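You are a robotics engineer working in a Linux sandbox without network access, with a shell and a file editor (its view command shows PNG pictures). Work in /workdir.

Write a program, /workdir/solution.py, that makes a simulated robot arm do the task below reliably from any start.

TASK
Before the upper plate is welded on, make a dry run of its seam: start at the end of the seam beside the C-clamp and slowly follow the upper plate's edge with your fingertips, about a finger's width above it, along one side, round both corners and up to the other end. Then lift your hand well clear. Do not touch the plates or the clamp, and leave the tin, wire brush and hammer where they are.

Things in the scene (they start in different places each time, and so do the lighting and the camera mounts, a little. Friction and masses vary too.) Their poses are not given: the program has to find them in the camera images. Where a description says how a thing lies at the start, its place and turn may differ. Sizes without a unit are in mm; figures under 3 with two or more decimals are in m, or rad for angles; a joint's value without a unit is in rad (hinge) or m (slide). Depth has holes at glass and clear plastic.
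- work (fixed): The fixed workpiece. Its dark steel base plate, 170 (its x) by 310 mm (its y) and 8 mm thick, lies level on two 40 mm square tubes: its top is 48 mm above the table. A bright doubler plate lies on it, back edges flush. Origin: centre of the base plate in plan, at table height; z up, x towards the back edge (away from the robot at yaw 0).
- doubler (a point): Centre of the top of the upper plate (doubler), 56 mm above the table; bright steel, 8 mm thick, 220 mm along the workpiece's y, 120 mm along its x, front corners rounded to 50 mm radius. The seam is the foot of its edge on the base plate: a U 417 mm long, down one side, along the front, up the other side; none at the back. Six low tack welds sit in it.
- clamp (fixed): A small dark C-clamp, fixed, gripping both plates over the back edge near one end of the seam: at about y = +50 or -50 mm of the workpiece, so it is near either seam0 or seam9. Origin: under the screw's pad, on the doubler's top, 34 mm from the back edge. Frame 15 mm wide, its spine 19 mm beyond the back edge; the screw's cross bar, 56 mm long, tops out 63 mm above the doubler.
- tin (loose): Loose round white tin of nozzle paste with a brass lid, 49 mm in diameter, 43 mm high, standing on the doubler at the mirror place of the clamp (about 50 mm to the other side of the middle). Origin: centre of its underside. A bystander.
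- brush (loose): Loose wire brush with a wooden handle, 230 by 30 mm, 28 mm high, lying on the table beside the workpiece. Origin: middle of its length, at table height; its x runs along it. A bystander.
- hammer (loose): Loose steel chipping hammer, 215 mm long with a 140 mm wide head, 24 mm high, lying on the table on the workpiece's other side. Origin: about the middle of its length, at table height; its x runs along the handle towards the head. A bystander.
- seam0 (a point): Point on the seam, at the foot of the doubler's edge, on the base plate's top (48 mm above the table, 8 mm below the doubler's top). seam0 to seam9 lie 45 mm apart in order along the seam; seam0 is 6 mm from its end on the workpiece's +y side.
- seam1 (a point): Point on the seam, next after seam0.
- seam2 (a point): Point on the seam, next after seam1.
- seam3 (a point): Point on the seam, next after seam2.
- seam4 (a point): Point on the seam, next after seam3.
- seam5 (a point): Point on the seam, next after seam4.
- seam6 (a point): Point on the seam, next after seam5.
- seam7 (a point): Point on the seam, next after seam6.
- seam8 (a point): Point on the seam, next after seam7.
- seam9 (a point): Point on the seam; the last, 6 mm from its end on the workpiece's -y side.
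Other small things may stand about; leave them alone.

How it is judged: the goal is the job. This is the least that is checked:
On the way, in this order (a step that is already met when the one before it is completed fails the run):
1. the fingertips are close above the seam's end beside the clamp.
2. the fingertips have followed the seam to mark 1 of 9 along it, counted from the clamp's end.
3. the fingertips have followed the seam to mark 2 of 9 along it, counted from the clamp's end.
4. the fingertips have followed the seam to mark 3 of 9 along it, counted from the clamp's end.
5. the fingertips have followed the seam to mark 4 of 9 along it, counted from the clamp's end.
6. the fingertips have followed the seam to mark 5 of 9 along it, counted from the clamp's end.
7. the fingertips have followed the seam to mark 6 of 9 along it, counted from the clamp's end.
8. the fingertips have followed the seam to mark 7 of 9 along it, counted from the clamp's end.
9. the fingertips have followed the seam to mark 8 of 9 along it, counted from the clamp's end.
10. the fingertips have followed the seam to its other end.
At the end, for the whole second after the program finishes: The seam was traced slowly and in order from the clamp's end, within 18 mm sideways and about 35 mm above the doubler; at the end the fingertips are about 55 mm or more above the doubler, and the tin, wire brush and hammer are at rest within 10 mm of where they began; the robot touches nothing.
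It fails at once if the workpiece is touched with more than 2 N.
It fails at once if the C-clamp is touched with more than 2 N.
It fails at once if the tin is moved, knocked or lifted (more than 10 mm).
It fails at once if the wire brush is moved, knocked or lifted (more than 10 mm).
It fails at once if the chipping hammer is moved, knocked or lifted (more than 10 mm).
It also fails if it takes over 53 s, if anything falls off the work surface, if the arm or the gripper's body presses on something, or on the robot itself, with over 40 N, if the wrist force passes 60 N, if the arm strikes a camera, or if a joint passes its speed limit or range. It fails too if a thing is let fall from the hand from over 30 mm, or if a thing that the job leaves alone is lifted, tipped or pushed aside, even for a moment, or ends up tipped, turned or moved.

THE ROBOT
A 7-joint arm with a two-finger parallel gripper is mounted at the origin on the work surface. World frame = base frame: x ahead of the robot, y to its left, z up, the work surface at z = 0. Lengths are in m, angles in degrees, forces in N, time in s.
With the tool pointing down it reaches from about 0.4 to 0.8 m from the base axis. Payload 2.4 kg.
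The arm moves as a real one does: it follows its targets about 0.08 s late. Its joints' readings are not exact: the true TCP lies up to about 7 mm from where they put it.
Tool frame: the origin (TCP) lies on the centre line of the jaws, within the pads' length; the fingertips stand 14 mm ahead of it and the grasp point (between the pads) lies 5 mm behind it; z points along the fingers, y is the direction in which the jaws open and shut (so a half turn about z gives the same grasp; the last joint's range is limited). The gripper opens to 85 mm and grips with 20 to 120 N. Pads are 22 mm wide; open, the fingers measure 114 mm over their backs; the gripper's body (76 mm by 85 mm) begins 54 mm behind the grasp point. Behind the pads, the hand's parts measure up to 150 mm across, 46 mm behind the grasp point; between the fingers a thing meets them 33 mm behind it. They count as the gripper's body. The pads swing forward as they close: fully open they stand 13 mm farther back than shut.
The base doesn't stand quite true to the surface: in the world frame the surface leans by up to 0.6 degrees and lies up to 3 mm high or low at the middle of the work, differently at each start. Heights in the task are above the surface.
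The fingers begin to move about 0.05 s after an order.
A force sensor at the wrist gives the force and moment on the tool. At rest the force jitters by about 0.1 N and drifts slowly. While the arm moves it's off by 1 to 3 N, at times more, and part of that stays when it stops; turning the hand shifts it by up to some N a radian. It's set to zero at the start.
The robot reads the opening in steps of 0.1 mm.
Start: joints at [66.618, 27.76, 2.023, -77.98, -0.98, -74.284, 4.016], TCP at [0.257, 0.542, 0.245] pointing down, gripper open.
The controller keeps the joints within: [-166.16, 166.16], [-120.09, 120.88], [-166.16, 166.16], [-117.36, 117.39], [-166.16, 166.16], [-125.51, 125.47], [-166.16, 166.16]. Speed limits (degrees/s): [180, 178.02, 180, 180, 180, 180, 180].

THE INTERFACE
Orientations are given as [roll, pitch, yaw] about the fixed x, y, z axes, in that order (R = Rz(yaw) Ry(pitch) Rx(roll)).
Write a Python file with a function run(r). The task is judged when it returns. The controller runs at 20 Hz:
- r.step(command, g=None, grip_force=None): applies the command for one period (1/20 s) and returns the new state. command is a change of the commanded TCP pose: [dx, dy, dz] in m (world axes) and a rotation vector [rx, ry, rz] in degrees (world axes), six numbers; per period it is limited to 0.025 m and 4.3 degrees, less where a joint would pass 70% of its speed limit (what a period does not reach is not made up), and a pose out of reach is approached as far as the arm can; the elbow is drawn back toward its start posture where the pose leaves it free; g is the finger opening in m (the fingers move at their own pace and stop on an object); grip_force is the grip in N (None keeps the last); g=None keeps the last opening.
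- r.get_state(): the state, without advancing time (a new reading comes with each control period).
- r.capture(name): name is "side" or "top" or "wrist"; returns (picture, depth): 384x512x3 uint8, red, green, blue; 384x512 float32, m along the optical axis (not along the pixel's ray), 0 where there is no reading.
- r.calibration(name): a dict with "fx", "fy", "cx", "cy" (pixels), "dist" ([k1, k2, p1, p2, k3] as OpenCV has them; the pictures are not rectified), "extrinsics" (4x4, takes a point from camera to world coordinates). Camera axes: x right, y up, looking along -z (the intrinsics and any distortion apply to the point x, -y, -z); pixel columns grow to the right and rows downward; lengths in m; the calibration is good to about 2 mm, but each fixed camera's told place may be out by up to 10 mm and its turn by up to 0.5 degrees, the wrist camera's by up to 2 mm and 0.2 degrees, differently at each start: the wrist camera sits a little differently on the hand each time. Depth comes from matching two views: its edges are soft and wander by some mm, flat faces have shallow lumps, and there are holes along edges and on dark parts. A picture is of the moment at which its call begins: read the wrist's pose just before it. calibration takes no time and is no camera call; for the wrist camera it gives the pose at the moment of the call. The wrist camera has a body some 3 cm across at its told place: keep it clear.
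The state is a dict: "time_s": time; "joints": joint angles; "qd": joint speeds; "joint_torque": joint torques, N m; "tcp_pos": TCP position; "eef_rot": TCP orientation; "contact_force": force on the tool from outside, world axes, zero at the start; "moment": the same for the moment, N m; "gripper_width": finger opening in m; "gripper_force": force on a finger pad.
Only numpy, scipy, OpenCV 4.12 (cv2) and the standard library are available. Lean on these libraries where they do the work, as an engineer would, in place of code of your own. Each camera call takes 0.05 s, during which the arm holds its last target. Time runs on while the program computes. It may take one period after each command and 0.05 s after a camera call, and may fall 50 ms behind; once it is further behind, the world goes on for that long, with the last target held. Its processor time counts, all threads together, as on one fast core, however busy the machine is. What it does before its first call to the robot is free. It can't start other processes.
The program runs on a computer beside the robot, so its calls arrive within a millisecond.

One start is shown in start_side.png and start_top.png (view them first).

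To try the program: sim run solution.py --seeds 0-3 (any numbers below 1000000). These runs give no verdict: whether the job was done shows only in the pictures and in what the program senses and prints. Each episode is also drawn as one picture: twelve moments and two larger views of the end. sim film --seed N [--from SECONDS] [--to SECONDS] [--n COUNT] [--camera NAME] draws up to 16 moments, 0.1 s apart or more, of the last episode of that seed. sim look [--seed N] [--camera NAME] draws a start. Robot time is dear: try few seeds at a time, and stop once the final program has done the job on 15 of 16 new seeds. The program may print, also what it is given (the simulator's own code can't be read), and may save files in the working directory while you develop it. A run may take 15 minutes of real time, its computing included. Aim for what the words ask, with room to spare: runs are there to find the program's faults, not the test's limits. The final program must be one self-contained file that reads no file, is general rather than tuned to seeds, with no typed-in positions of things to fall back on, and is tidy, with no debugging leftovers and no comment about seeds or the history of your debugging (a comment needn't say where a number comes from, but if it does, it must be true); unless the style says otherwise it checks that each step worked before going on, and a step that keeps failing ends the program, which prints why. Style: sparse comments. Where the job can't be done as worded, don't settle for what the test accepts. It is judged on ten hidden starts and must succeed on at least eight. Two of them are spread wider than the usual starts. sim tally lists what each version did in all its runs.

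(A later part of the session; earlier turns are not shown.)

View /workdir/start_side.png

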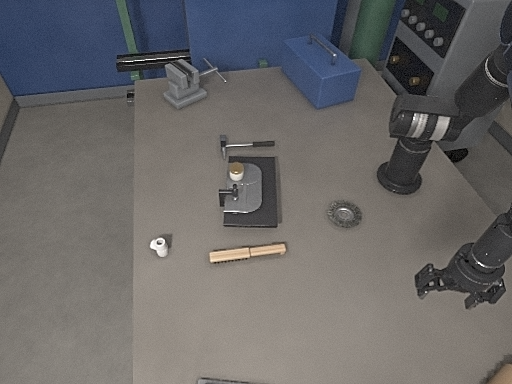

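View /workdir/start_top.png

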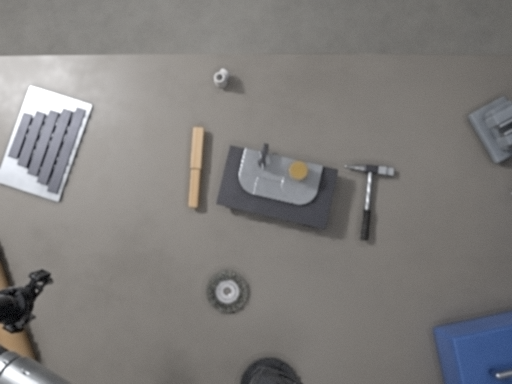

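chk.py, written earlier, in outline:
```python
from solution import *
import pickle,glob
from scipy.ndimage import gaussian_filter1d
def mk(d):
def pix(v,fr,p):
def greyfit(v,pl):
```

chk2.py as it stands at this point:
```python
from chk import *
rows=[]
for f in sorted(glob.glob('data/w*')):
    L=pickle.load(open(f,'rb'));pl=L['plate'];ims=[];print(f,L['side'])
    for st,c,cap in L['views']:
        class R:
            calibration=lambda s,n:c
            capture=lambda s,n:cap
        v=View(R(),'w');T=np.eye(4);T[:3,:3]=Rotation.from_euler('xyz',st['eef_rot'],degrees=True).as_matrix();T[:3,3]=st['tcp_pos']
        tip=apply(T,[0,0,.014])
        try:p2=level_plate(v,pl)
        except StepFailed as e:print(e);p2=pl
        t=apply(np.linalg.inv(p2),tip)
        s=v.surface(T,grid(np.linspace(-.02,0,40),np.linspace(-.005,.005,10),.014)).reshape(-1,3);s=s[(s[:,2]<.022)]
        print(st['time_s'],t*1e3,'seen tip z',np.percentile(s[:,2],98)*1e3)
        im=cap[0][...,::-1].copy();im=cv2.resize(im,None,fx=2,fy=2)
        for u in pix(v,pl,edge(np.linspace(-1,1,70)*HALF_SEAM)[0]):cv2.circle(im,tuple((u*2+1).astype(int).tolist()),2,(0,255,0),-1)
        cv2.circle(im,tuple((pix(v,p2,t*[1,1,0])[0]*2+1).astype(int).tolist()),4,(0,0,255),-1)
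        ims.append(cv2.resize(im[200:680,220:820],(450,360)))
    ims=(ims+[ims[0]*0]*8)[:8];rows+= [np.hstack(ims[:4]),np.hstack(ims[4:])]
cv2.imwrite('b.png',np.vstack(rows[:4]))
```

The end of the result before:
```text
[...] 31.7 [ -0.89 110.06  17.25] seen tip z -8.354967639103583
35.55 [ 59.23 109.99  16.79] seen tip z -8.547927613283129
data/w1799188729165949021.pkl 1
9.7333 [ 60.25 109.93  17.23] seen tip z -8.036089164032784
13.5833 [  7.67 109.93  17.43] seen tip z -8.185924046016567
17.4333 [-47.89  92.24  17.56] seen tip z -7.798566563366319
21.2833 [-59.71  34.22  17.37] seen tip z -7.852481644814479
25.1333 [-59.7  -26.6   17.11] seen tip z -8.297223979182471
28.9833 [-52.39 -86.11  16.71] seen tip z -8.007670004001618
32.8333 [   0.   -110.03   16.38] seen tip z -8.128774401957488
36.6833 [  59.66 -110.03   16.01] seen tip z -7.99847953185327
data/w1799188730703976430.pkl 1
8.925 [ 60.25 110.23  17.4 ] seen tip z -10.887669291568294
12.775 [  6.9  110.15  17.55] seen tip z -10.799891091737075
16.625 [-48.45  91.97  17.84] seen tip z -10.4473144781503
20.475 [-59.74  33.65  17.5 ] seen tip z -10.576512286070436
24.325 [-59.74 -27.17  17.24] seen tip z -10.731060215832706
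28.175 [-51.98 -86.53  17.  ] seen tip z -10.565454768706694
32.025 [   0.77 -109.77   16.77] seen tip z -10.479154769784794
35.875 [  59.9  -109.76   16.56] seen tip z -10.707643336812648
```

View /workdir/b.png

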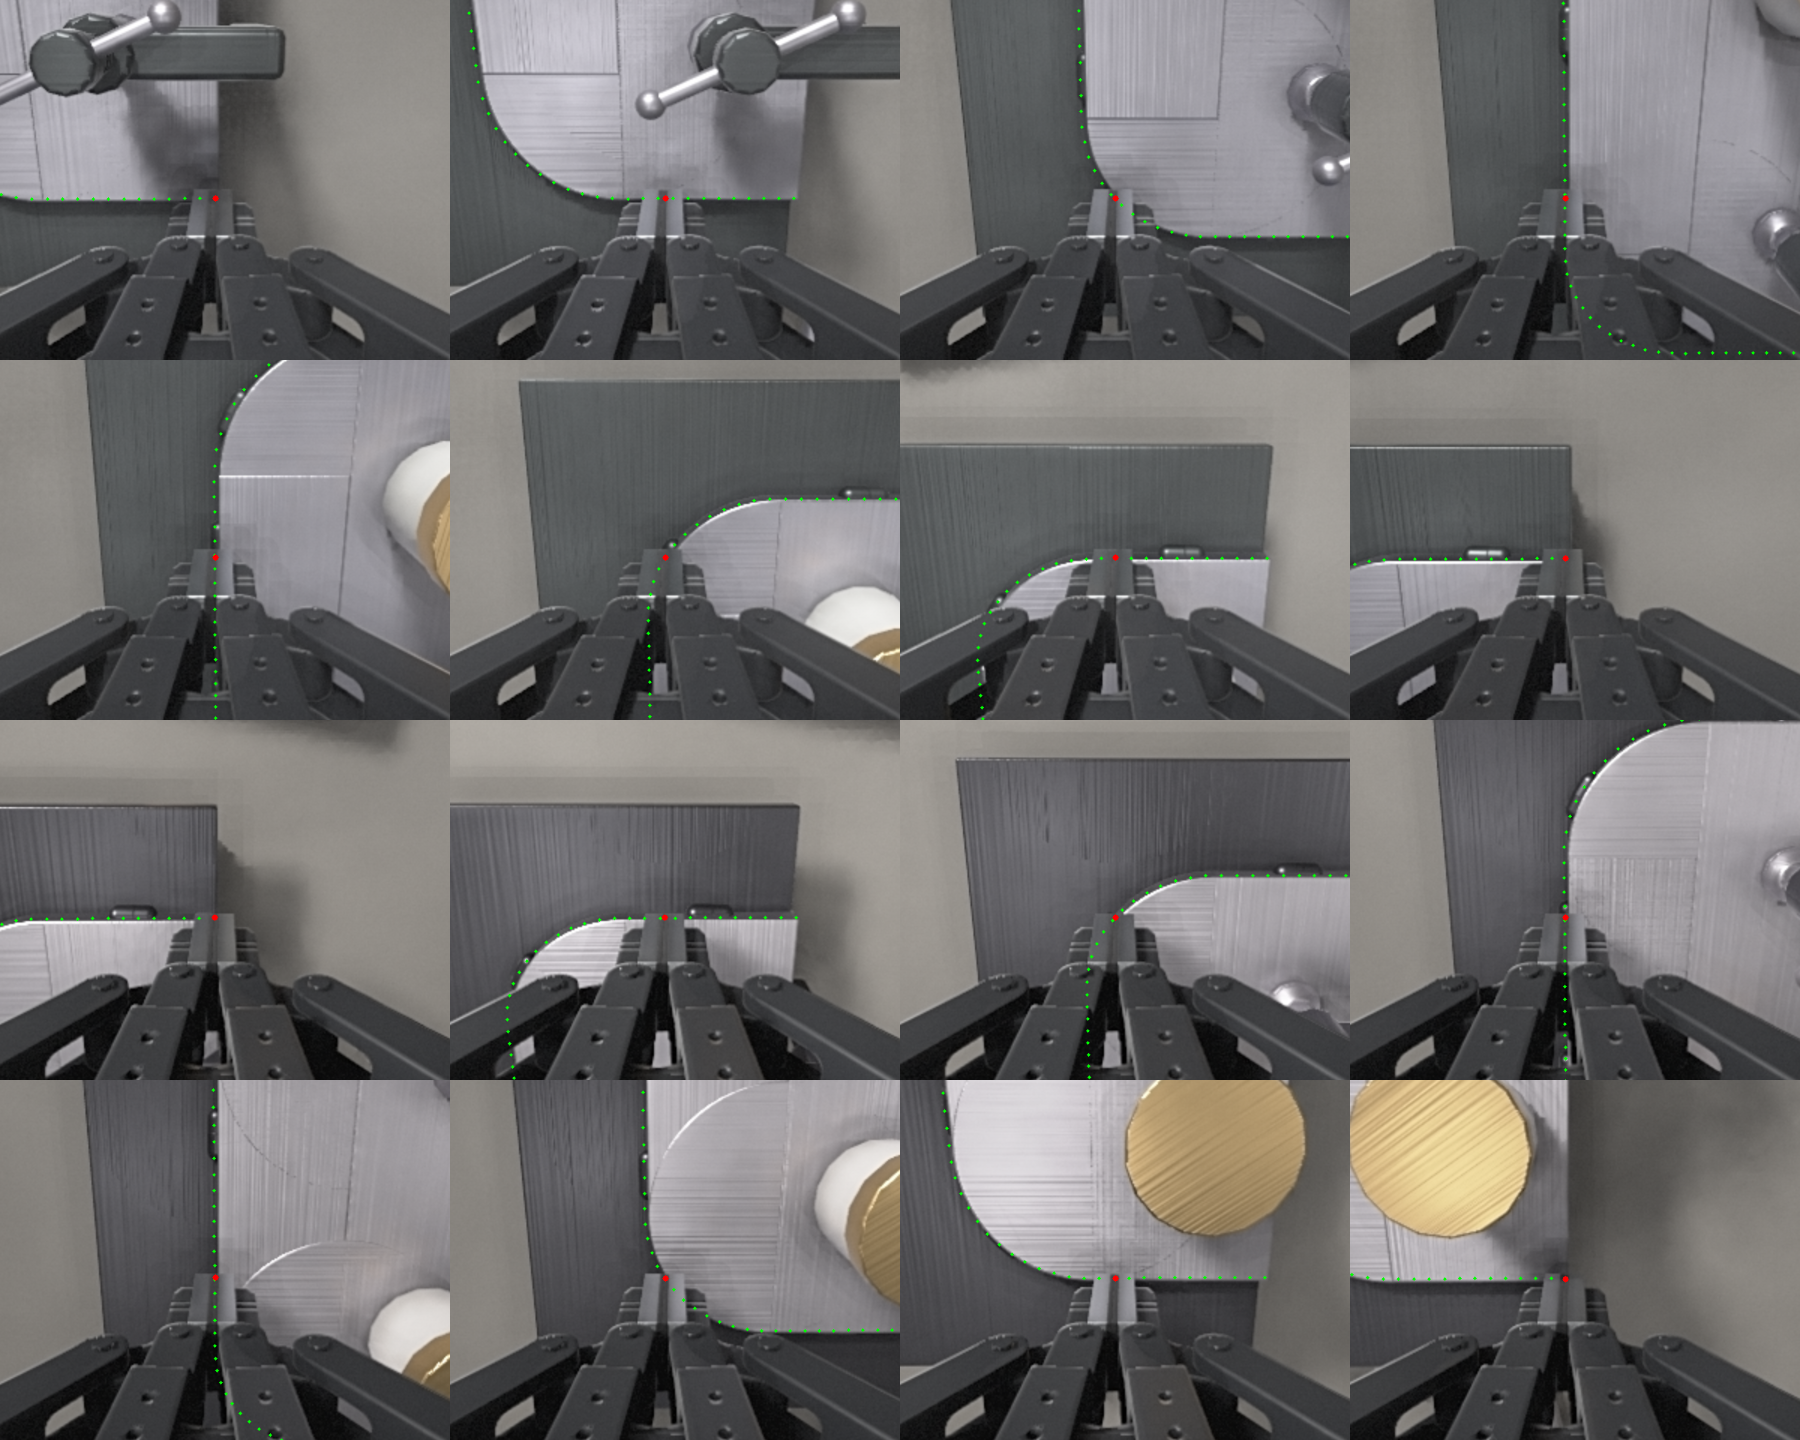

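```bash
cd /workdir; sed -i 's/np.linspace(-.02,0,40)/np.linspace(0,.02,40)/' chk2.py; python chk2.py | awk 'NR%3==0'; sim film --seed 4 --from 6 --to 40 --n 12 --camera side
```

View /workdir/pics/film_6_6.png

```text
12.45 [   8.46 -109.93   16.45] seen tip z 15.023791478178483
24.0 [-59.79  25.79  17.19] seen tip z 16.3715482610812
35.55 [ 59.23 109.99  16.79] seen tip z 16.492173080234945
13.5833 [  7.67 109.93  17.43] seen tip z 15.678340215750291
25.1333 [-59.7  -26.6   17.11] seen tip z 17.172124578914342
36.6833 [  59.66 -110.03   16.01] seen tip z 17.493251030820275
12.775 [  6.9  110.15  17.55] seen tip z 15.166854145949042
24.325 [-59.74 -27.17  17.24] seen tip z 15.828409419350299
35.875 [  59.9  -109.76   16.56] seen tip z 15.446570047530491
picture: /workdir/pics/part_0_4.png
```

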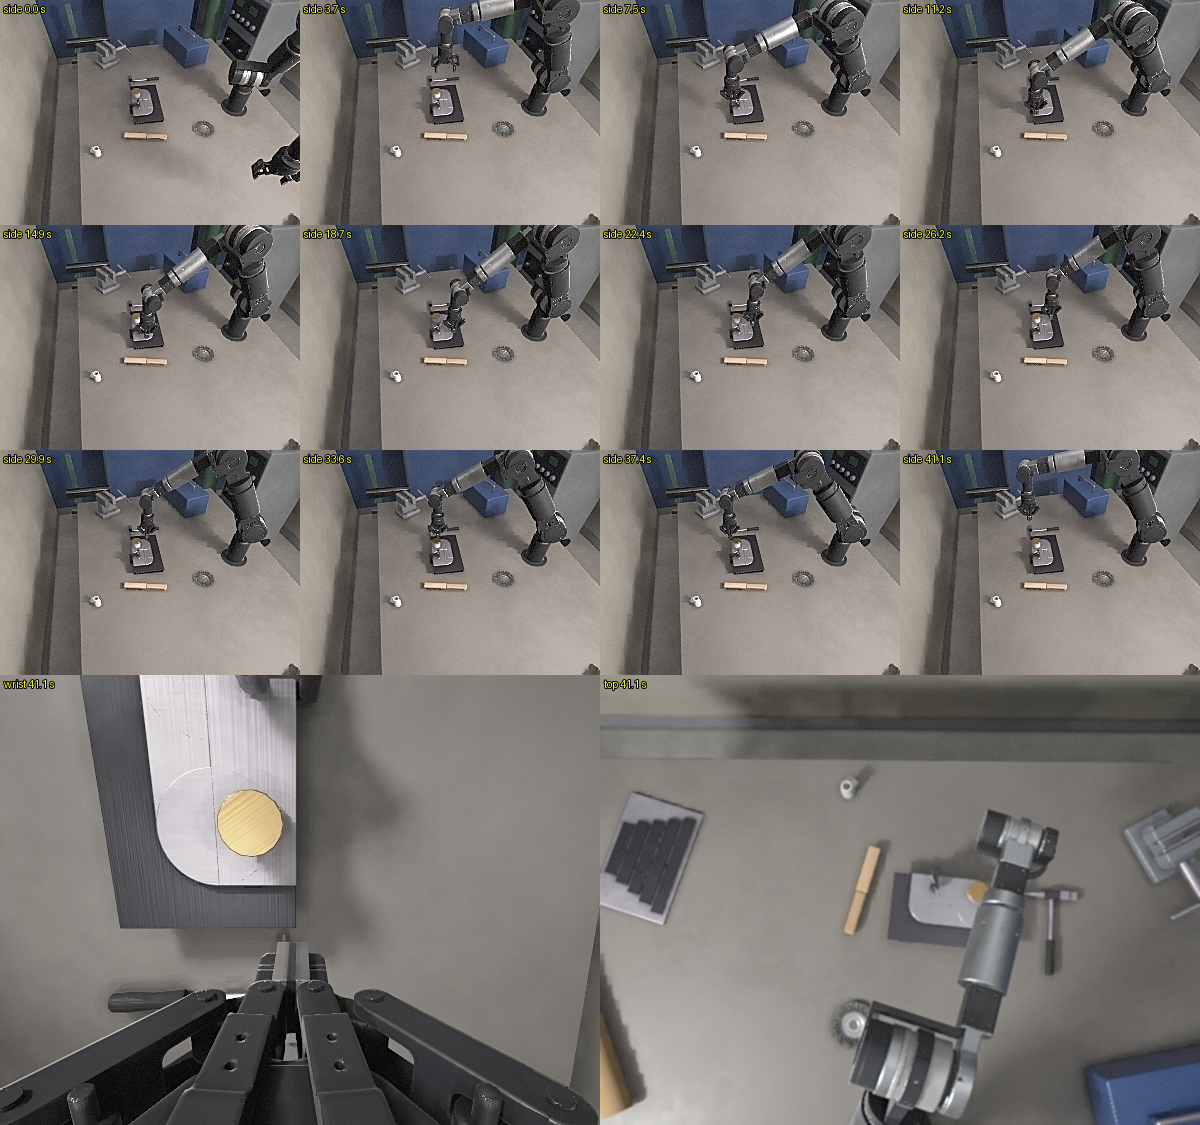

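```bash
cd /workdir; cat solution.py; sim tally; python - <<'E'
import pickle,glob,numpy as np
np.set_printoptions(precision=3,suppress=True)
for f in sorted(glob.glob('data/w*')):
    L=pickle.load(open(f,'rb'));q=np.array([s['joints'] for s in L['log']]);p=np.array([s['tcp_pos'] for s in L['log']]);r=np.hypot(*p[:,:2].T)
    print(np.abs(q).max(0),r.min(),r.max(),p[np.abs(q[:,3]).argmax()])
E
```

```text
"""Dry run of the doubler's weld seam, from the clamp's end, with shut fingertips."""
import cv2
import numpy as np
from scipy.ndimage import map_coordinates
from scipy.optimize import least_squares
from scipy.spatial.transform import Rotation

DT = 0.05

# The plate frame has the workpiece's axes and its origin at the centre of the doubler's top.
HALF_X, HALF_Y, RADIUS, THICKNESS = 0.060, 0.110, 0.050, 0.008
BASE_HALF_X, BASE_HALF_Y, BASE_TOP = 0.085, 0.155, 0.048
BASE_X = HALF_X - BASE_HALF_X
CLAMP_X, CLAMP_Y = HALF_X - 0.034, 0.050
TIN_HEIGHT, TIN_RADIUS = 0.043, 0.0245
SIDE, ARC, HALF_FRONT = 2 * HALF_X - RADIUS, np.pi / 2 * RADIUS, HALF_Y - RADIUS
HALF_SEAM = SIDE + ARC + HALF_FRONT

TIP_AHEAD = 0.014
TRACE_HEIGHT, HOVER_HEIGHT, CLEAR_HEIGHT = 0.016, 0.095, 0.150
TRACE_SPEED = 0.016
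CONTACT_FORCE = 8.0
# Wrist camera places to try, from the doubler's centre, in tool axes.
CAMERA_SPOTS = [(0.04, 0, -0.32), (0.035, 0, -0.37), (0.04, -0.01, -0.33)]


class StepFailed(Exception):
    pass


def apply(frame, points):
    return np.asarray(points) @ frame[:3, :3].T + frame[:3, 3]


def planar_frame(x, y, yaw, z=0.0):
    frame = np.eye(4)
    frame[:3, :3] = Rotation.from_euler("z", yaw).as_matrix()
    frame[:3, 3] = x, y, z
    return frame


def fit_plane(points, scale):
    """Frame whose xy plane is a robust fit to nearly level points."""
    design = np.c_[points[:, :2], np.ones(len(points))]
    a, b, c = least_squares(lambda p: design @ p - points[:, 2], [0, 0, np.median(points[:, 2])],
                            jac=lambda p: design.copy(), loss="cauchy", f_scale=scale).x
    frame = planar_frame(0, 0, 0, c)
    frame[:3, :3] = Rotation.from_rotvec([b, -a, 0]).as_matrix()
    return frame


def edge(s):
    """Points and outward normals of the doubler's edge, s from its middle towards +y."""
    s = np.atleast_1d(s)
    along = np.abs(s)
    angle = np.clip(along - HALF_FRONT, 0, ARC) / RADIUS
    x = -HALF_X + RADIUS * (1 - np.cos(angle)) + np.maximum(along - HALF_FRONT - ARC, 0)
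    y = np.minimum(along, HALF_FRONT) + RADIUS * np.sin(angle)
    zero = np.zeros(len(s))
    return np.c_[x, np.sign(s) * y, zero], np.c_[-np.cos(angle), np.sign(s) * np.sin(angle), zero]


def grid(xs, ys, z):
    x, y = np.meshgrid(xs, ys)
    return np.dstack([x, y, np.full(x.shape, z)])


class View:
    def __init__(self, r, name):
        cal = r.calibration(name)
        self.depth = r.capture(name)[1]
        self.matrix = np.array([[cal["fx"], 0, cal["cx"]], [0, cal["fy"], cal["cy"]], [0, 0, 1]])
        self.dist = np.asarray(cal["dist"], float)
        self.pose = np.asarray(cal["extrinsics"]) @ np.diag([1.0, -1, -1, 1])

    def surface(self, frame, points):
        """Where the sight lines through a frame's points meet a surface; NaN without a reading."""
        to_camera = np.linalg.inv(self.pose) @ frame
        rays = apply(to_camera, points.reshape(-1, 3))
        uv = cv2.projectPoints(rays, np.zeros(3), np.zeros(3), self.matrix, self.dist)[0][:, 0]
        depth = map_coordinates(self.depth, uv.T[::-1], order=0)
        stretch = np.where(depth > 0, depth, np.nan) / rays[:, 2]
        return apply(np.linalg.inv(to_camera), rays * stretch[:, None]).reshape(points.shape)


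def find_plate(view):
    """Rough plate frame, from matching the base plate's outline in a height map."""
    cell = 0.005
    cells = grid(np.arange(0.15, 1.0, cell), np.arange(-0.6, 0.6, cell), BASE_TOP)
    seen = view.surface(np.eye(4), cells[::4, ::4]).reshape(-1, 3)
    seen = seen[np.abs(seen[:, 2]) < 0.035]
    if len(seen) < 300:
        raise StepFailed("the table is not in view")
    table = fit_plane(seen, 0.003)
    height = view.surface(table, cells)[..., 2]
    raised = ((height > BASE_TOP - 0.013) & (height < BASE_TOP + 0.08)).astype(np.float32)

    span = np.arange(-40, 41) * cell
    patch = grid(span, span, 0)
    matches = []
    for yaw in np.radians(np.arange(-90, 90, 3)):
        x, y, _ = np.moveaxis(np.abs(apply(planar_frame(0, 0, -yaw), patch)), -1, 0)
        outside = np.maximum(x - BASE_HALF_X, y - BASE_HALF_Y)
        body, rim = outside <= 0, (outside > 0) & (outside < 0.02)
        template = (body / body.sum() - rim / rim.sum()).astype(np.float32)
        scores = cv2.filter2D(raised, -1, template, borderType=cv2.BORDER_CONSTANT)
        _, score, _, (col, row) = cv2.minMaxLoc(scores)
        matches.append((score, *cells[row, col, :2], yaw))
    score, x, y, yaw = max(matches)
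    if score < 0.65:
        raise StepFailed(f"nothing matches the base plate (best score {score:.2f})")

    # The tin and the clamp stand on the back half.
    local = apply(np.linalg.inv(planar_frame(x, y, yaw)), cells[height > BASE_TOP + 0.03])
    tall = local[(np.abs(local[:, 0]) < BASE_HALF_X) & (np.abs(local[:, 1]) < HALF_Y)]
    if len(tall) < 20:
        raise StepFailed("no tin or clamp stands on the plate")
    if np.median(tall[:, 0]) < 0:
        yaw += np.pi
    return table @ planar_frame(x, y, yaw, BASE_TOP + THICKNESS) @ planar_frame(-BASE_X, 0, 0)


def level_plate(view, plate):
    """Move the plate frame onto the measured tops of both plates."""
    xs, ys = np.linspace(-0.1, 0.05, 40), np.linspace(-0.145, 0.145, 70)
    seen = view.surface(plate, grid(xs, ys, 0)).reshape(-1, 3)
    seen = seen[np.abs(seen[:, 2] + THICKNESS / 2) < 0.03]
    corner = np.c_[RADIUS - HALF_X - seen[:, 0], np.abs(seen[:, 1]) - HALF_FRONT]
    outside = np.linalg.norm(np.maximum(corner, 0), axis=1) - RADIUS
    seen[outside > 0, 2] += THICKNESS
    seen = seen[np.abs(outside) > 0.01]
    if len(seen) < 100:
        raise StepFailed("too little of the plates is in view")
    return plate @ fit_plane(seen, 0.001)


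def measure_plate(view, plate):
    """Exact plate frame, from fitting the doubler's outline to the step in the depth."""
    points, normals = edge(np.linspace(-1, 1, 100) * (HALF_SEAM - 0.008))
    for reach in (0.028, 0.015, 0.010):
        plate = level_plate(view, plate)
        offsets = np.linspace(-reach, reach, 57)
        height = view.surface(plate, points[:, None] + offsets[:, None] * normals[:, None])[..., 2]
        upper = np.abs(height) < THICKNESS / 2
        lower = np.abs(height + THICKNESS) < THICKNESS / 2
        crossed = (upper.sum(axis=1) > 4) & (lower.sum(axis=1) > 4)
        if crossed.mean() < 0.5:
            raise StepFailed("the doubler's edge is not in view")
        last_upper = np.cumsum(upper.astype(int) - lower, axis=1).argmax(axis=1)
        found = (offsets[last_upper] + (offsets[1] - offsets[0]) / 2)[crossed]
        design = np.c_[normals[:, :2], np.cross(points, normals)[:, 2]][crossed]
        fit = least_squares(lambda p: design @ p - found, np.zeros(3), loss="soft_l1", f_scale=0.001)
        plate = plate @ planar_frame(*fit.x)
    share = np.sum(np.abs(fit.fun) < 0.004) / len(points)
    if share < 0.75:
        raise StepFailed(f"only {share:.0%} of the doubler's edge fits its outline")
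    if plate[2, 2] < np.cos(np.radians(3)):
        raise StepFailed("the measured plate is not level")
    return plate


def clamp_side(view, plate):
    """Sign of the clamp's y: the tin's lid fills a disc at its height, the clamp does not."""
    span = np.linspace(-0.04, 0.04, 41)
    lid, peak = {}, {}
    for side in (1, -1):
        height = view.surface(plate, grid(CLAMP_X + span, side * CLAMP_Y + span, TIN_HEIGHT))[..., 2]
        area = np.sum(np.abs(height - TIN_HEIGHT) < 0.005) * (span[1] - span[0]) ** 2
        lid[side] = area / (np.pi * TIN_RADIUS ** 2)
        peak[side] = np.percentile(np.nan_to_num(height), 99)
    side = min(lid, key=lid.get)
    if lid[-side] - lid[side] < 0.25 or peak[side] < peak[-side]:
        raise StepFailed("cannot tell the clamp from the tin")
    return side


class Arm:
    def __init__(self, r):
        self.r = r
        self.state = r.get_state()
        self.target, self.target_rot = self.pose()
        self.free_force = None

    def pose(self):
        return (np.array(self.state["tcp_pos"]),
                Rotation.from_euler("xyz", self.state["eef_rot"], degrees=True))

    def command(self, pos, rot, opening=None):
        turn = (rot * self.target_rot.inv()).as_rotvec(degrees=True)
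        self.state = self.r.step(np.r_[pos - self.target, turn], g=opening)
        self.target, self.target_rot = pos, rot
        if self.free_force is not None:
            if np.linalg.norm(self.state["contact_force"] - self.free_force) > CONTACT_FORCE:
                raise StepFailed("the hand met something")

    def glide(self, pos, rot, speed):
        start, start_rot = self.target, self.target_rot
        turn = (rot * start_rot.inv()).as_rotvec()
        duration = max(np.linalg.norm(pos - start) / speed, np.linalg.norm(turn) / 0.7) + 0.2
        for t in np.linspace(0, 1, int(duration / DT) + 1)[1:]:
            u = (1 - np.cos(np.pi * t)) / 2
            self.command(start + u * (pos - start), Rotation.from_rotvec(u * turn) * start_rot)

    def hold(self, seconds):
        for _ in range(round(seconds / DT)):
            self.command(self.target, self.target_rot)

    def move(self, pos, rot, speed, tolerance=0.0015):
        for _ in range(4):
            self.glide(pos, rot, speed)
            self.hold(0.3)
            actual, actual_rot = self.pose()
            miss = np.linalg.norm(pos - actual)
            if miss < tolerance and (rot * actual_rot.inv()).magnitude() < np.radians(1):
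                return
            self.target, self.target_rot = actual, actual_rot
        raise StepFailed(f"the arm stops {miss * 1000:.0f} mm from {np.round(pos, 3)}")

    def shut(self):
        for _ in range(60):
            self.command(self.target, self.target_rot, opening=0.0)
            if self.state["gripper_width"] < 0.001:
                return
        raise StepFailed("the fingers do not shut")


def above(plate, points, height):
    """TCP positions that put the fingertips at a height above points of the plate."""
    return apply(plate, points + [0, 0, height + TIP_AHEAD])


def hand_rotation(plate):
    """Pointing down, jaws along the plate's x: the hand's slim side passes the clamp and tin."""
    yaw = np.arctan2(plate[1, 1], plate[0, 1]) % np.pi
    return Rotation.from_euler("xyz", [np.pi, 0, yaw])


def locate(r):
    for name in ("top", "side", "top", "side"):
        try:
            return find_plate(View(r, name))
        except StepFailed as error:
            print(f"{name} camera: {error}")
    raise StepFailed("the workpiece was not found")


def survey(r, arm, rough):
    pos, rot = arm.pose()
    mount = rot.inv().apply(np.asarray(r.calibration("wrist")["extrinsics"])[:3, 3] - pos)
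    rot = hand_rotation(rough)
    for spot in CAMERA_SPOTS:
        arm.move(rough[:3, 3] + rot.apply(spot - mount), rot, 0.2, tolerance=0.005)
        view = View(r, "wrist")
        try:
            plate = measure_plate(view, rough)
            return plate, clamp_side(view, plate)
        except StepFailed as error:
            print(f"wrist camera: {error}")
    raise StepFailed("the seam could not be measured")


def trace(arm, plate, side):
    ramp = np.linspace(0, 1, 10)
    cruise = np.ones(int(2 * HALF_SEAM / (TRACE_SPEED * DT)) - len(ramp))
    progress = np.cumsum(np.r_[ramp, cruise, ramp[::-1]])
    seam = edge(side * HALF_SEAM * (1 - 2 * progress / progress[-1]))[0]
    path, rot = above(plate, seam, TRACE_HEIGHT), hand_rotation(plate)

    arm.move(above(plate, seam[0], HOVER_HEIGHT), rot, 0.1)
    arm.free_force = np.array(arm.state["contact_force"])
    arm.move(path[0], rot, 0.04)
    for pos in path:
        arm.command(pos, rot)
        if np.linalg.norm(arm.pose()[0] - pos) > 0.007:
            raise StepFailed("the arm does not keep to the seam")
    arm.hold(0.5)


def lift(arm, plate):
    arm.free_force = None
    pos = arm.target.copy()
    pos[2] = max(pos[2], plate[2, 3] + CLEAR_HEIGHT + TIP_AHEAD)
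    arm.move(pos, arm.target_rot, 0.07, tolerance=0.01)


def run(r):
    arm = Arm(r)
    try:
        plate, side = survey(r, arm, locate(r))
        arm.shut()
        try:
            trace(arm, plate, side)
        finally:
            lift(arm, plate)
        print("Seam traced from the clamp's end; the hand is clear.")
    except StepFailed as error:
        print(f"Stopped: {error}.")
version 1, probe.py: 1 runs, on seeds 0; peak wrist force 0 N, highest fall 0 mm, largest shift of a thing to be left alone 0 mm
version 2, p2.py: 2 runs, on seeds 0-1; peak wrist force 1 N, highest fall 0 mm, largest shift of a thing to be left alone 0 mm
version 3, p2.py: 3 runs, on seeds 4-6; peak wrist force 0 N, highest fall 0 mm, largest shift of a thing to be left alone 0 mm
The program as it stands hasn't run.
[ 66.619  44.894  11.917 104.678   4.563  77.004  81.042] 0.480880999162111 0.6746064247378779 [ 0.499 -0.044  0.086]
[ 66.619  43.33   15.208 102.053   5.423  76.1   105.173] 0.4489037293695394 0.6612326661650714 [ 0.512 -0.064  0.089]
[ 66.618  36.356  14.804 114.516   5.545  74.284  91.043] 0.4315900566827238 0.5996022344603529 [ 0.431 -0.031  0.082]
```

```bash
cd /workdir; python - <<'E'
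s=open('solution.py').read()
s=s.replace("CONTACT_FORCE = 8.0\n","CONTACT_FORCE = 8.0\nNEAR_REACH, WRIST_LENGTH, MAX_LEAN = 0.435, 0.3, np.radians(8)\n")
s=s.replace('''def locate(r):''','''def lean(plate, path):
    """Tilt the wrist away from the base if the path is too near for the elbow's range."""
    shortfall = NEAR_REACH - np.linalg.norm(path[:, :2], axis=1).min()
    return Rotation.from_rotvec(plate[:3, 1] * np.clip(shortfall / WRIST_LENGTH, 0, MAX_LEAN))


def locate(r):''')
s=s.replace('''    path, rot = above(plate, seam, TRACE_HEIGHT), hand_rotation(plate)
''','''    path = above(plate, seam, TRACE_HEIGHT)
    rot = lean(plate, path) * hand_rotation(plate)
''')
s=s.replace("tolerance=0.0015","tolerance=0.0025").replace("    s = np.atleast_1d(s)\n","").replace("Exact plate frame","Refined plate frame")
open('solution.py','w').write(s)
E
mkdir -p data/old; mv data/w* data/old
(cat solution.py wrap.py; echo "NEAR_REACH=0.6") > p2.py; sim run p2.py --seeds 5; python chk2.py
cat > clr.py <<'E'
from chk import *
from scipy.spatial import cKDTree
def cloud(v,T):
    uv=np.stack(np.meshgrid(np.arange(512.),np.arange(384.)),-1).reshape(-1,1,2)
    xy=cv2.undistortPoints(uv,v.matrix,v.dist).reshape(384,512,2);d=v.depth
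    ok=(d>0)&(cv2.morphologyEx(d,cv2.MORPH_GRADIENT,np.ones((3,3)))<.005)
    return apply(np.linalg.inv(T)@v.pose,np.dstack([xy*d[...,None],d])[ok])
rough,V=pickle.load(open(sorted(glob.glob('data/q*'))[1],'rb'))
pl=measure_plate(mk(V[1][0]),rough);O=cloud(mk(V[1][0]),pl);O=O[(O[:,2]>.015)&(O[:,2]<.08)];tree=cKDTree(np.r_[O,O*[1,-1,1]])
def tf(st):
    T=np.eye(4);T[:3,:3]=Rotation.from_euler('xyz',st['eef_rot'],degrees=True).as_matrix();T[:3,3]=st['tcp_pos'];return T
H=cloud(mk(V[3][0]),tf(V[3][1]));H=H[H[:,2]<.016][::20];H=np.r_[H,H*[-1,1,1],H*[0,1,1]]
for f in glob.glob('data/w*')+glob.glob('data/old/w*')[:1]:
    L=pickle.load(open(f,'rb'));q=np.array([s['joints'] for s in L['log']])
    c=np.array([tree.query(apply(np.linalg.inv(L['plate'])@tf(s),H))[0].min() for s in L['log'][100::25]])
    print(f,np.abs(q).max(0),(c*1e3).round())
E
python clr.py
```

```text
seed 5: ran (40.23 s, 0.12 s of it while the program computed)
  peaks (forces smoothed over 0.04 s; joint_speed as a share of its limit): {'wrist_N': 0.41, 'joint_speed': 0.25}
  printed:
    side 1 pos [0.5   0.022 0.051] t 4.375
    Seam traced from the clamp's end; the hand is clear.
seed 5 drawn, picture: /workdir/pics/film_7_5.png
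1 run
data/w1799214441411068640.pkl 1
8.925 [ 58.3  110.22  17.22] seen tip z 15.263094827321993
12.775 [  4.91 110.24  17.43] seen tip z 15.189108620387268
16.625 [-50.45  92.1   17.65] seen tip z 18.693371693265473
20.475 [-61.72  33.72  17.4 ] seen tip z 15.62726115856758
24.325 [-61.7  -27.16  17.14] seen tip z 16.436341058341167
28.175 [-53.94 -86.51  16.96] seen tip z 17.75991807756884
32.025 [  -1.17 -109.77   16.65] seen tip z 14.803009565114895
35.875 [  57.97 -109.77   16.37] seen tip z 14.311988246023523
data/w1799214441411068640.pkl [ 66.62  40.17  14.8  108.75   5.01  77.72  89.4 ] [89. 66. 36. 32. 26. 22. 25. 27. 30. 28. 19. 18. 21. 34. 40. 27. 18. 18. 22. 29. 28. 25. 21. 22. 29. 30. 93.]
data/old/w1799188730703976430.pkl [ 66.62  36.36  14.8  114.52   5.54  74.28  91.04] [89. 66. 36. 30. 25. 22. 26. 31. 34. 32. 27. 27. 28. 40. 48. 33. 27. 27. 28. 35. 32. 28. 21. 21. 29. 30. 93.]
```

```bash
cd /workdir; python - <<'E'
s=open('solution.py').read()
a=s.index('def above(');b=s.index('def hand_rotation')
s=s[:a]+s[b:]
s=s.replace('''    path = above(plate, seam, TRACE_HEIGHT)
    rot = lean(plate, path) * hand_rotation(plate)

    arm.move(above(plate, seam[0], HOVER_HEIGHT), rot, 0.1)
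''','''    tips = apply(plate, seam + [0, 0, TRACE_HEIGHT])
    rot = lean(plate, tips) * hand_rotation(plate)
    path = tips - rot.apply([0, 0, TIP_AHEAD])

    arm.move(path[0] + [0, 0, HOVER_HEIGHT - TRACE_HEIGHT], rot, 0.1)
''')
s=s.replace('''        arm.shut()
''','''        print(f"Doubler at {np.round(plate[:3, 3], 3)}, clamp on its {'+' if side > 0 else '-'}y side.")
        arm.shut()
''')
open('solution.py','w').write(s)
E
sim run solution.py --seeds 100-103
```

```text
seed 100: ran (40.59 s, 0.19 s of it while the program computed)
  peaks (forces smoothed over 0.04 s; joint_speed as a share of its limit): {'wrist_N': 0.37, 'joint_speed': 0.23}
  printed:
    Doubler at [ 0.546 -0.073  0.053], clamp on its +y side.
    Seam traced from the clamp's end; the hand is clear.
seed 101: ran (39.27 s, 0.12 s of it while the program computed)
  peaks (forces smoothed over 0.04 s; joint_speed as a share of its limit): {'wrist_N': 0.43, 'joint_speed': 0.26}
  printed:
    Doubler at [0.594 0.088 0.052], clamp on its -y side.
    Seam traced from the clamp's end; the hand is clear.
seed 102: ran (39.92 s, 0.12 s of it while the program computed)
  peaks (forces smoothed over 0.04 s; joint_speed as a share of its limit): {'wrist_N': 0.43, 'joint_speed': 0.25}
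  printed:
    Doubler at [ 0.551 -0.07   0.05 ], clamp on its -y side.
    Seam traced from the clamp's end; the hand is clear.
seed 103: ran (40.32 s, 0.12 s of it while the program computed)
  peaks (forces smoothed over 0.04 s; joint_speed as a share of its limit): {'wrist_N': 0.35, 'joint_speed': 0.32}
  printed:
    Doubler at [ 0.521 -0.124  0.051], clamp on its +y side.
    Seam traced from the clamp's end; the hand is clear.
seed 100 drawn, picture: /workdir/pics/film_11_100.png
seed 101 drawn, picture: /workdir/pics/film_11_101.png
seed 102 drawn, picture: /workdir/pics/film_11_102.png
seed 103 drawn, picture: /workdir/pics/film_11_103.png
4 run
```

```bash
cd /workdir; sim run solution.py --seeds 104-109 | grep -v -e drawn -e printed:; sim run solution.py --seeds 110-115 | grep -v -e drawn -e printed:; sim tally; sim film --seed 100 --from 9 --to 35 --n 8 --camera wrist; python -c "
import cv2,glob
for f in glob.glob('pics/part*'):print(f,cv2.imread(f).shape)"
```

```text
seed 104: ran (40.17 s, 0.12 s of it while the program computed)
  peaks (forces smoothed over 0.04 s; joint_speed as a share of its limit): {'wrist_N': 0.41, 'joint_speed': 0.22}
    Doubler at [ 0.572 -0.037  0.053], clamp on its +y side.
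    Seam traced from the clamp's end; the hand is clear.
seed 105: ran (38.77 s, 0.17 s of it while the program computed)
  peaks (forces smoothed over 0.04 s; joint_speed as a share of its limit): {'wrist_N': 0.51, 'joint_speed': 0.27}
    Doubler at [0.494 0.158 0.056], clamp on its -y side.
    Seam traced from the clamp's end; the hand is clear.
seed 106: ran (40.04 s, 0.14 s of it while the program computed)
  peaks (forces smoothed over 0.04 s; joint_speed as a share of its limit): {'wrist_N': 0.42, 'joint_speed': 0.26}
    Doubler at [0.521 0.01  0.054], clamp on its +y side.
    Seam traced from the clamp's end; the hand is clear.
seed 107: ran (39.29 s, 0.09 s of it while the program computed)
  peaks (forces smoothed over 0.04 s; joint_speed as a share of its limit): {'wrist_N': 0.42, 'joint_speed': 0.29}
    Doubler at [0.511 0.024 0.052], clamp on its -y side.
    Seam traced from the clamp's end; the hand is clear.
seed 108: ran (39.62 s, 0.07 s of it while the program computed)
  peaks (forces smoothed over 0.04 s; joint_speed as a share of its limit): {'wrist_N': 0.43, 'joint_speed': 0.25}
    Doubler at [ 0.581 -0.021  0.055], clamp on its -y side.
    Seam traced from the clamp's end; the hand is clear.
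seed 109: ran (39.72 s, 0.07 s of it while the program computed)
  peaks (forces smoothed over 0.04 s; joint_speed as a share of its limit): {'wrist_N': 0.42, 'joint_speed': 0.22}
    Doubler at [0.601 0.143 0.055], clamp on its +y side.
    Seam traced from the clamp's end; the hand is clear.
6 run
seed 110: ran (40.12 s, 0.12 s of it while the program computed)
  peaks (forces smoothed over 0.04 s; joint_speed as a share of its limit): {'wrist_N': 0.38, 'joint_speed': 0.26}
    Doubler at [0.608 0.024 0.054], clamp on its +y side.
    Seam traced from the clamp's end; the hand is clear.
seed 111: ran (40.42 s, 0.12 s of it while the program computed)
  peaks (forces smoothed over 0.04 s; joint_speed as a share of its limit): {'wrist_N': 0.43, 'joint_speed': 0.29}
    Doubler at [ 0.503 -0.062  0.056], clamp on its +y side.
    Seam traced from the clamp's end; the hand is clear.
seed 112: ran (39.44 s, 0.09 s of it while the program computed)
  peaks (forces smoothed over 0.04 s; joint_speed as a share of its limit): {'wrist_N': 0.44, 'joint_speed': 0.21}
    Doubler at [0.522 0.079 0.051], clamp on its +y side.
    Seam traced from the clamp's end; the hand is clear.
seed 113: ran (39.28 s, 0.13 s of it while the program computed)
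  peaks (forces smoothed over 0.04 s; joint_speed as a share of its limit): {'wrist_N': 0.4, 'joint_speed': 0.28}
    Doubler at [0.528 0.055 0.055], clamp on its -y side.
    Seam traced from the clamp's end; the hand is clear.
seed 114: ran (40.46 s, 0.11 s of it while the program computed)
  peaks (forces smoothed over 0.04 s; joint_speed as a share of its limit): {'wrist_N': 0.37, 'joint_speed': 0.3}
    Doubler at [ 0.514 -0.058  0.051], clamp on its +y side.
    Seam traced from the clamp's end; the hand is clear.
seed 115: ran (39.86 s, 0.11 s of it while the program computed)
  peaks (forces smoothed over 0.04 s; joint_speed as a share of its limit): {'wrist_N': 0.4, 'joint_speed': 0.29}
    Doubler at [ 0.569 -0.047  0.051], clamp on its -y side.
    Seam traced from the clamp's end; the hand is clear.
6 run
version 1, probe.py: 1 runs, on seeds 0; peak wrist force 0 N, highest fall 0 mm, largest shift of a thing to be left alone 0 mm
version 2, p2.py: 2 runs, on seeds 0-1; peak wrist force 1 N, highest fall 0 mm, largest shift of a thing to be left alone 0 mm
version 3, p2.py: 3 runs, on seeds 4-6; peak wrist force 0 N, highest fall 0 mm, largest shift of a thing to be left alone 0 mm
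version 4, p2.py: 1 runs, on seeds 5; peak wrist force 0 N, highest fall 0 mm, largest shift of a thing to be left alone 0 mm
version 5, solution.py as it stands: 16 runs, on seeds 100-115; peak wrist force 0 N, highest fall 0 mm, largest shift of a thing to be left alone 0 mm
picture: /workdir/pics/part_1_100.png
pics/part_0_4.png (675, 1200, 3)
pics/part_1_100.png (900, 1200, 3)
```

```bash
cd /workdir; for s in $(seq 100 115); do sim film --seed $s --from 9 --to 34 --n 6 --camera wrist | awk '{print $2}'; done > films.txt; python - <<'E'
import cv2,numpy as np
rows=[]
for s,f in zip(range(100,116),open('films.txt').read().split()):
    im=cv2.imread(f);H,W=im.shape[:2]
    c=3 if abs(H/W-.5)<.05 else 2;w=W//c;h=w*3//4
    t=[cv2.resize(im[i//c*h:(i//c+1)*h,i%c*w:(i%c+1)*w],(280,210),interpolation=cv2.INTER_AREA)[:175] for i in range(6)]
    row=np.hstack(t);cv2.putText(row,str(s),(3,40),0,.7,(0,0,255),2);rows.append(row)
print(H,W);cv2.imwrite('a.png',np.vstack(rows[:8]));cv2.imwrite('b.png',np.vstack(rows[8:]))
E
```

View /workdir/a.png

View /workdir/b.png

```text
600 1200
```

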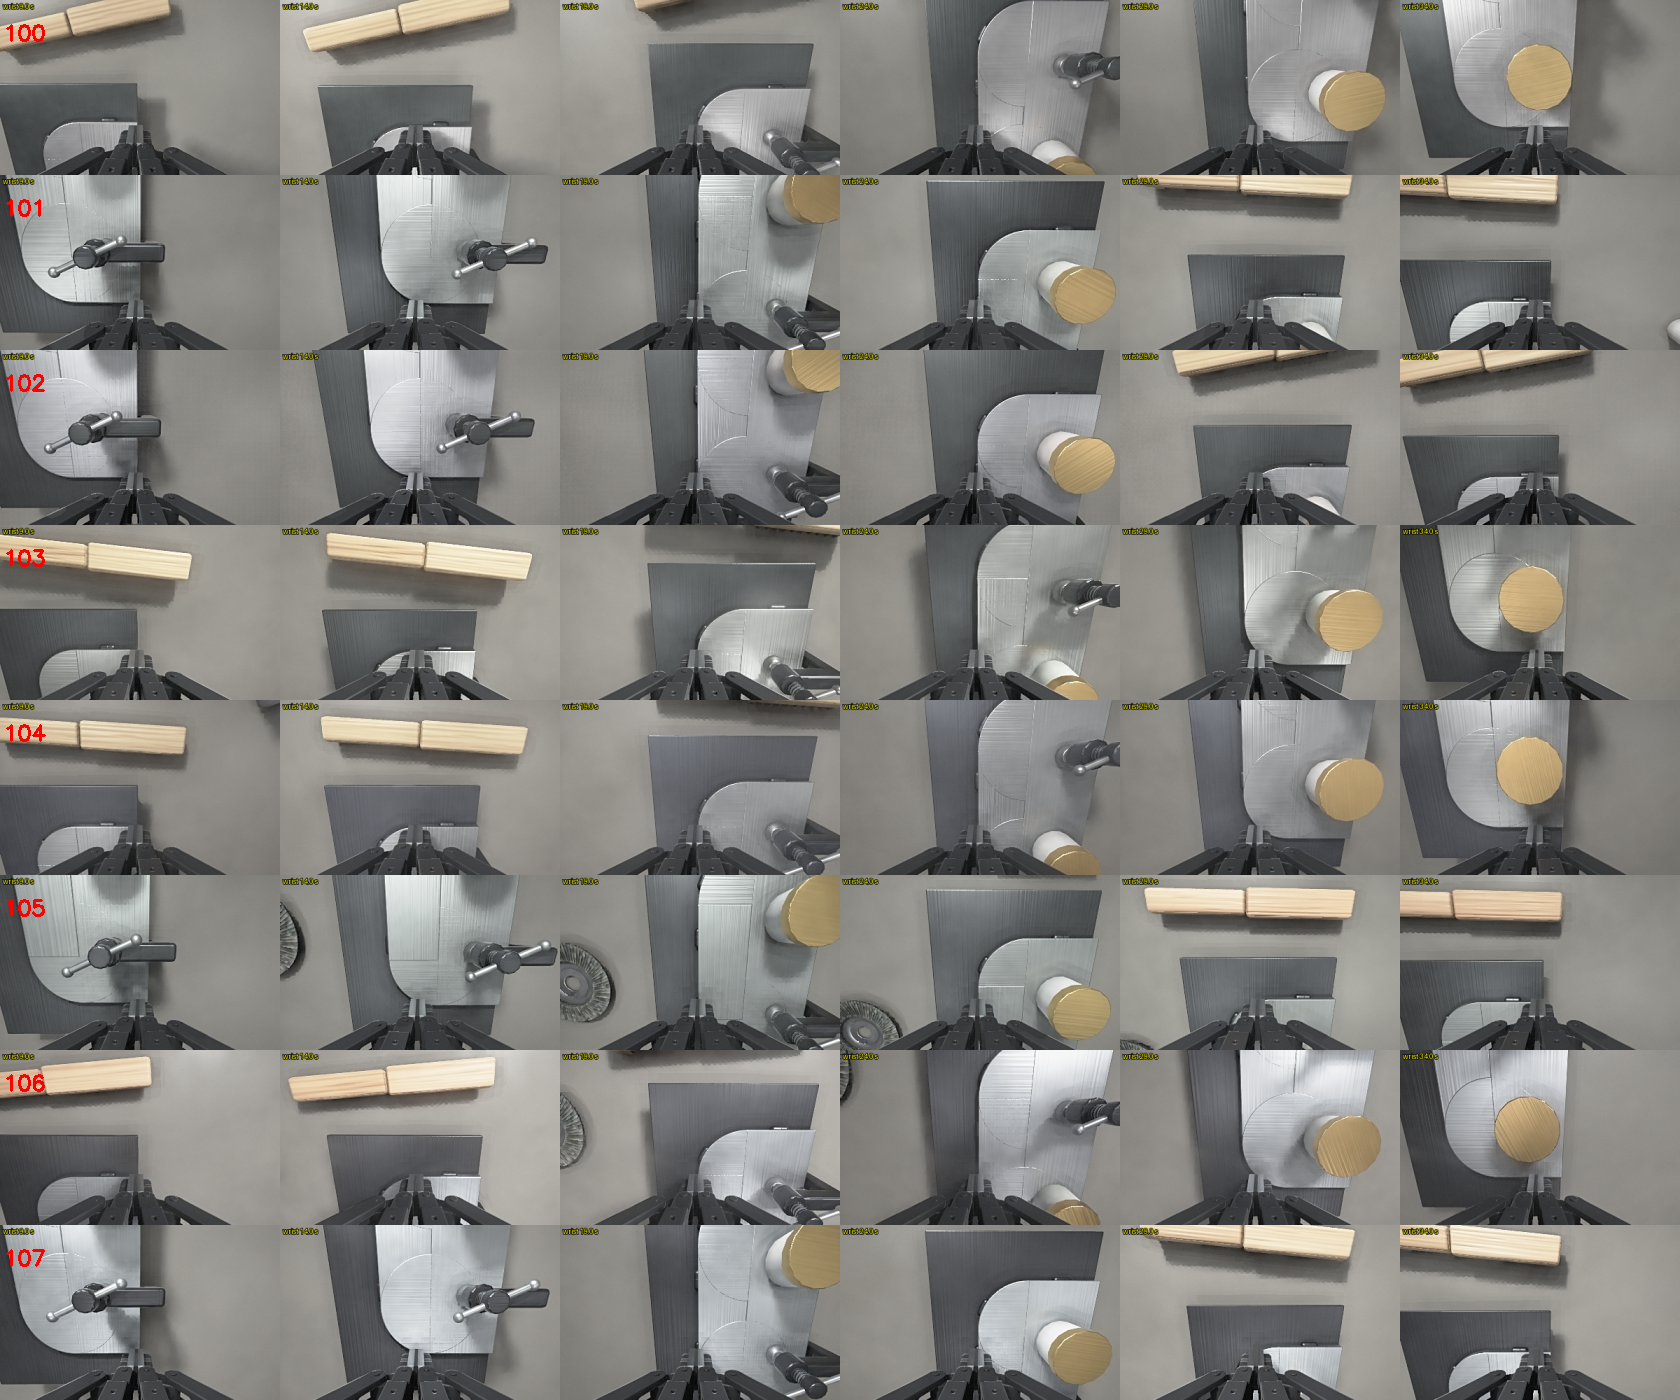

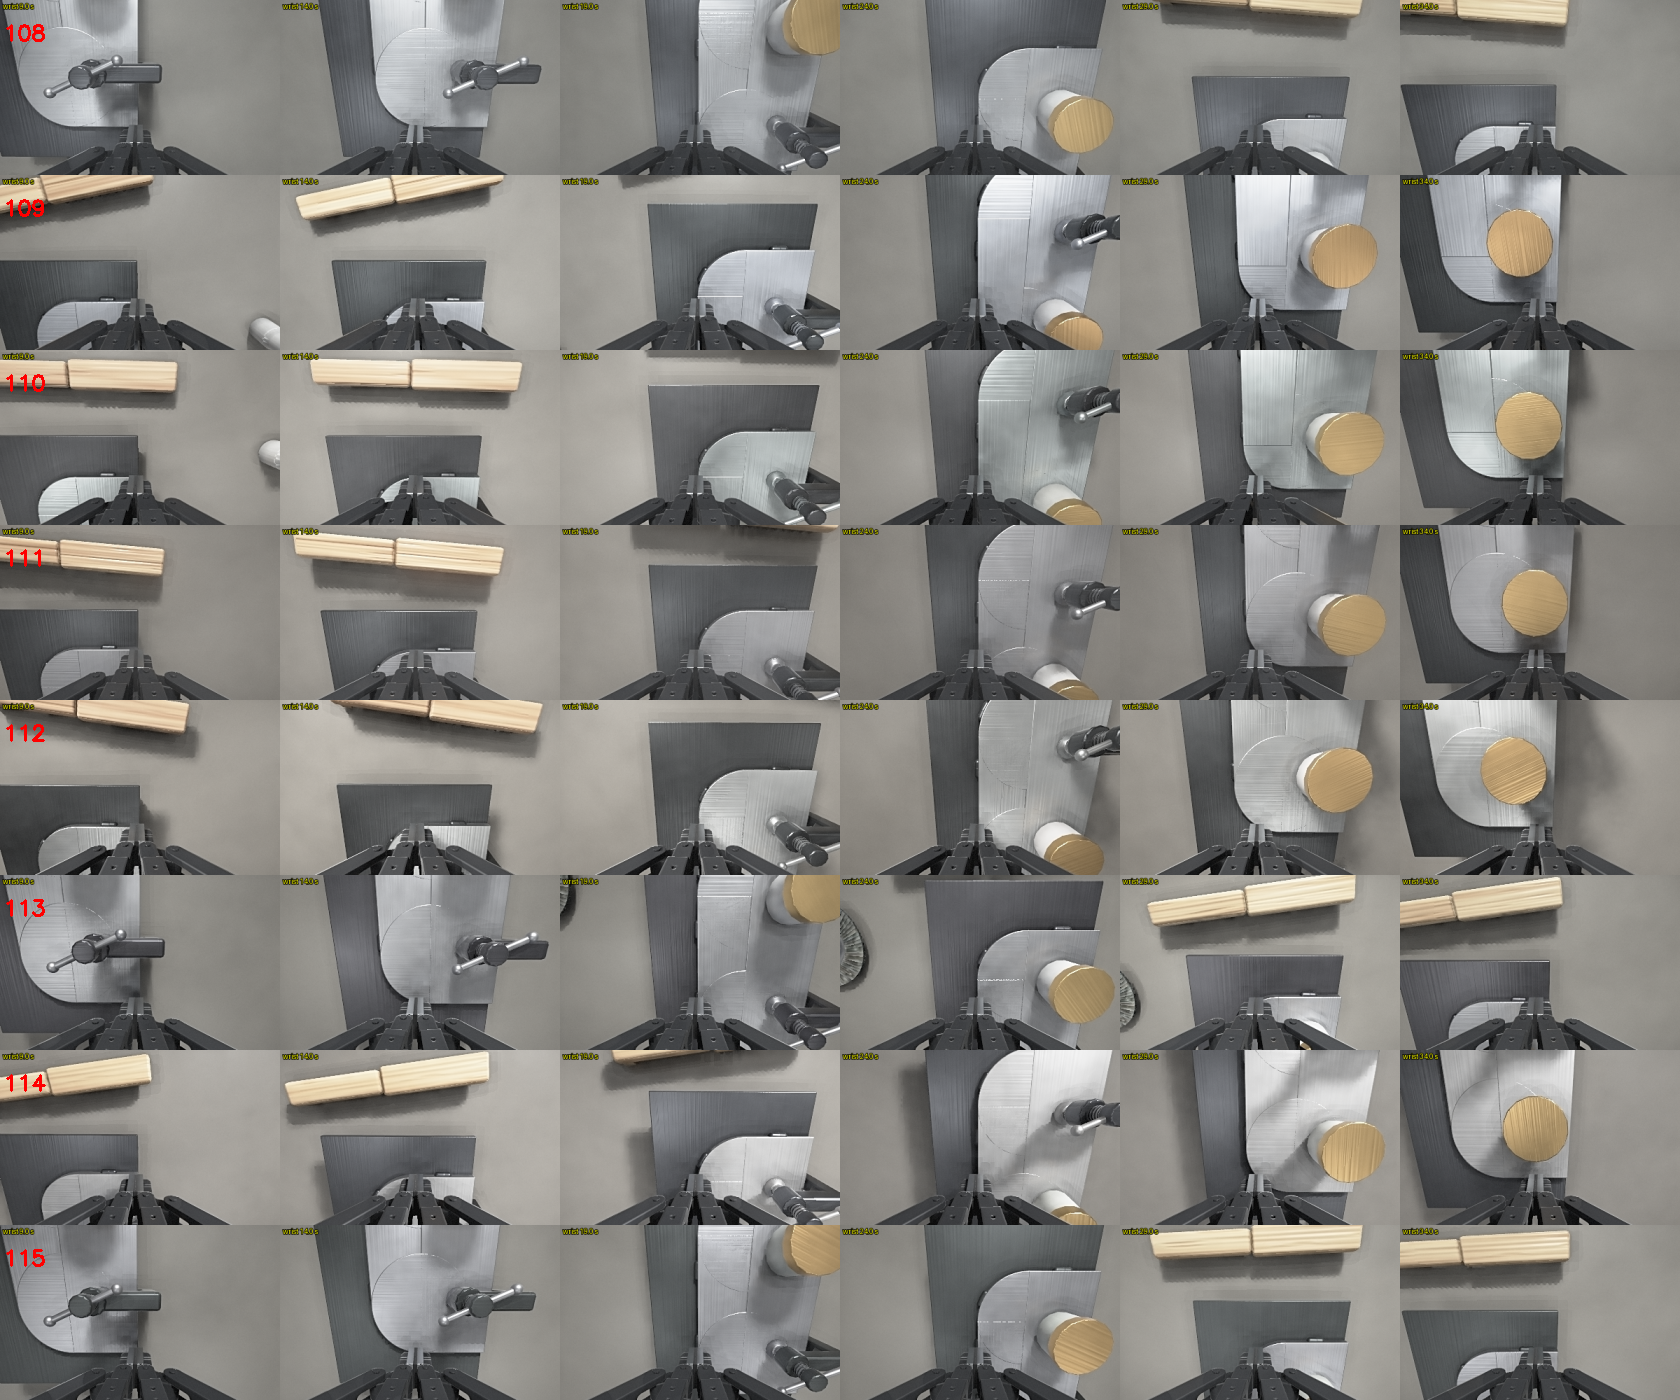

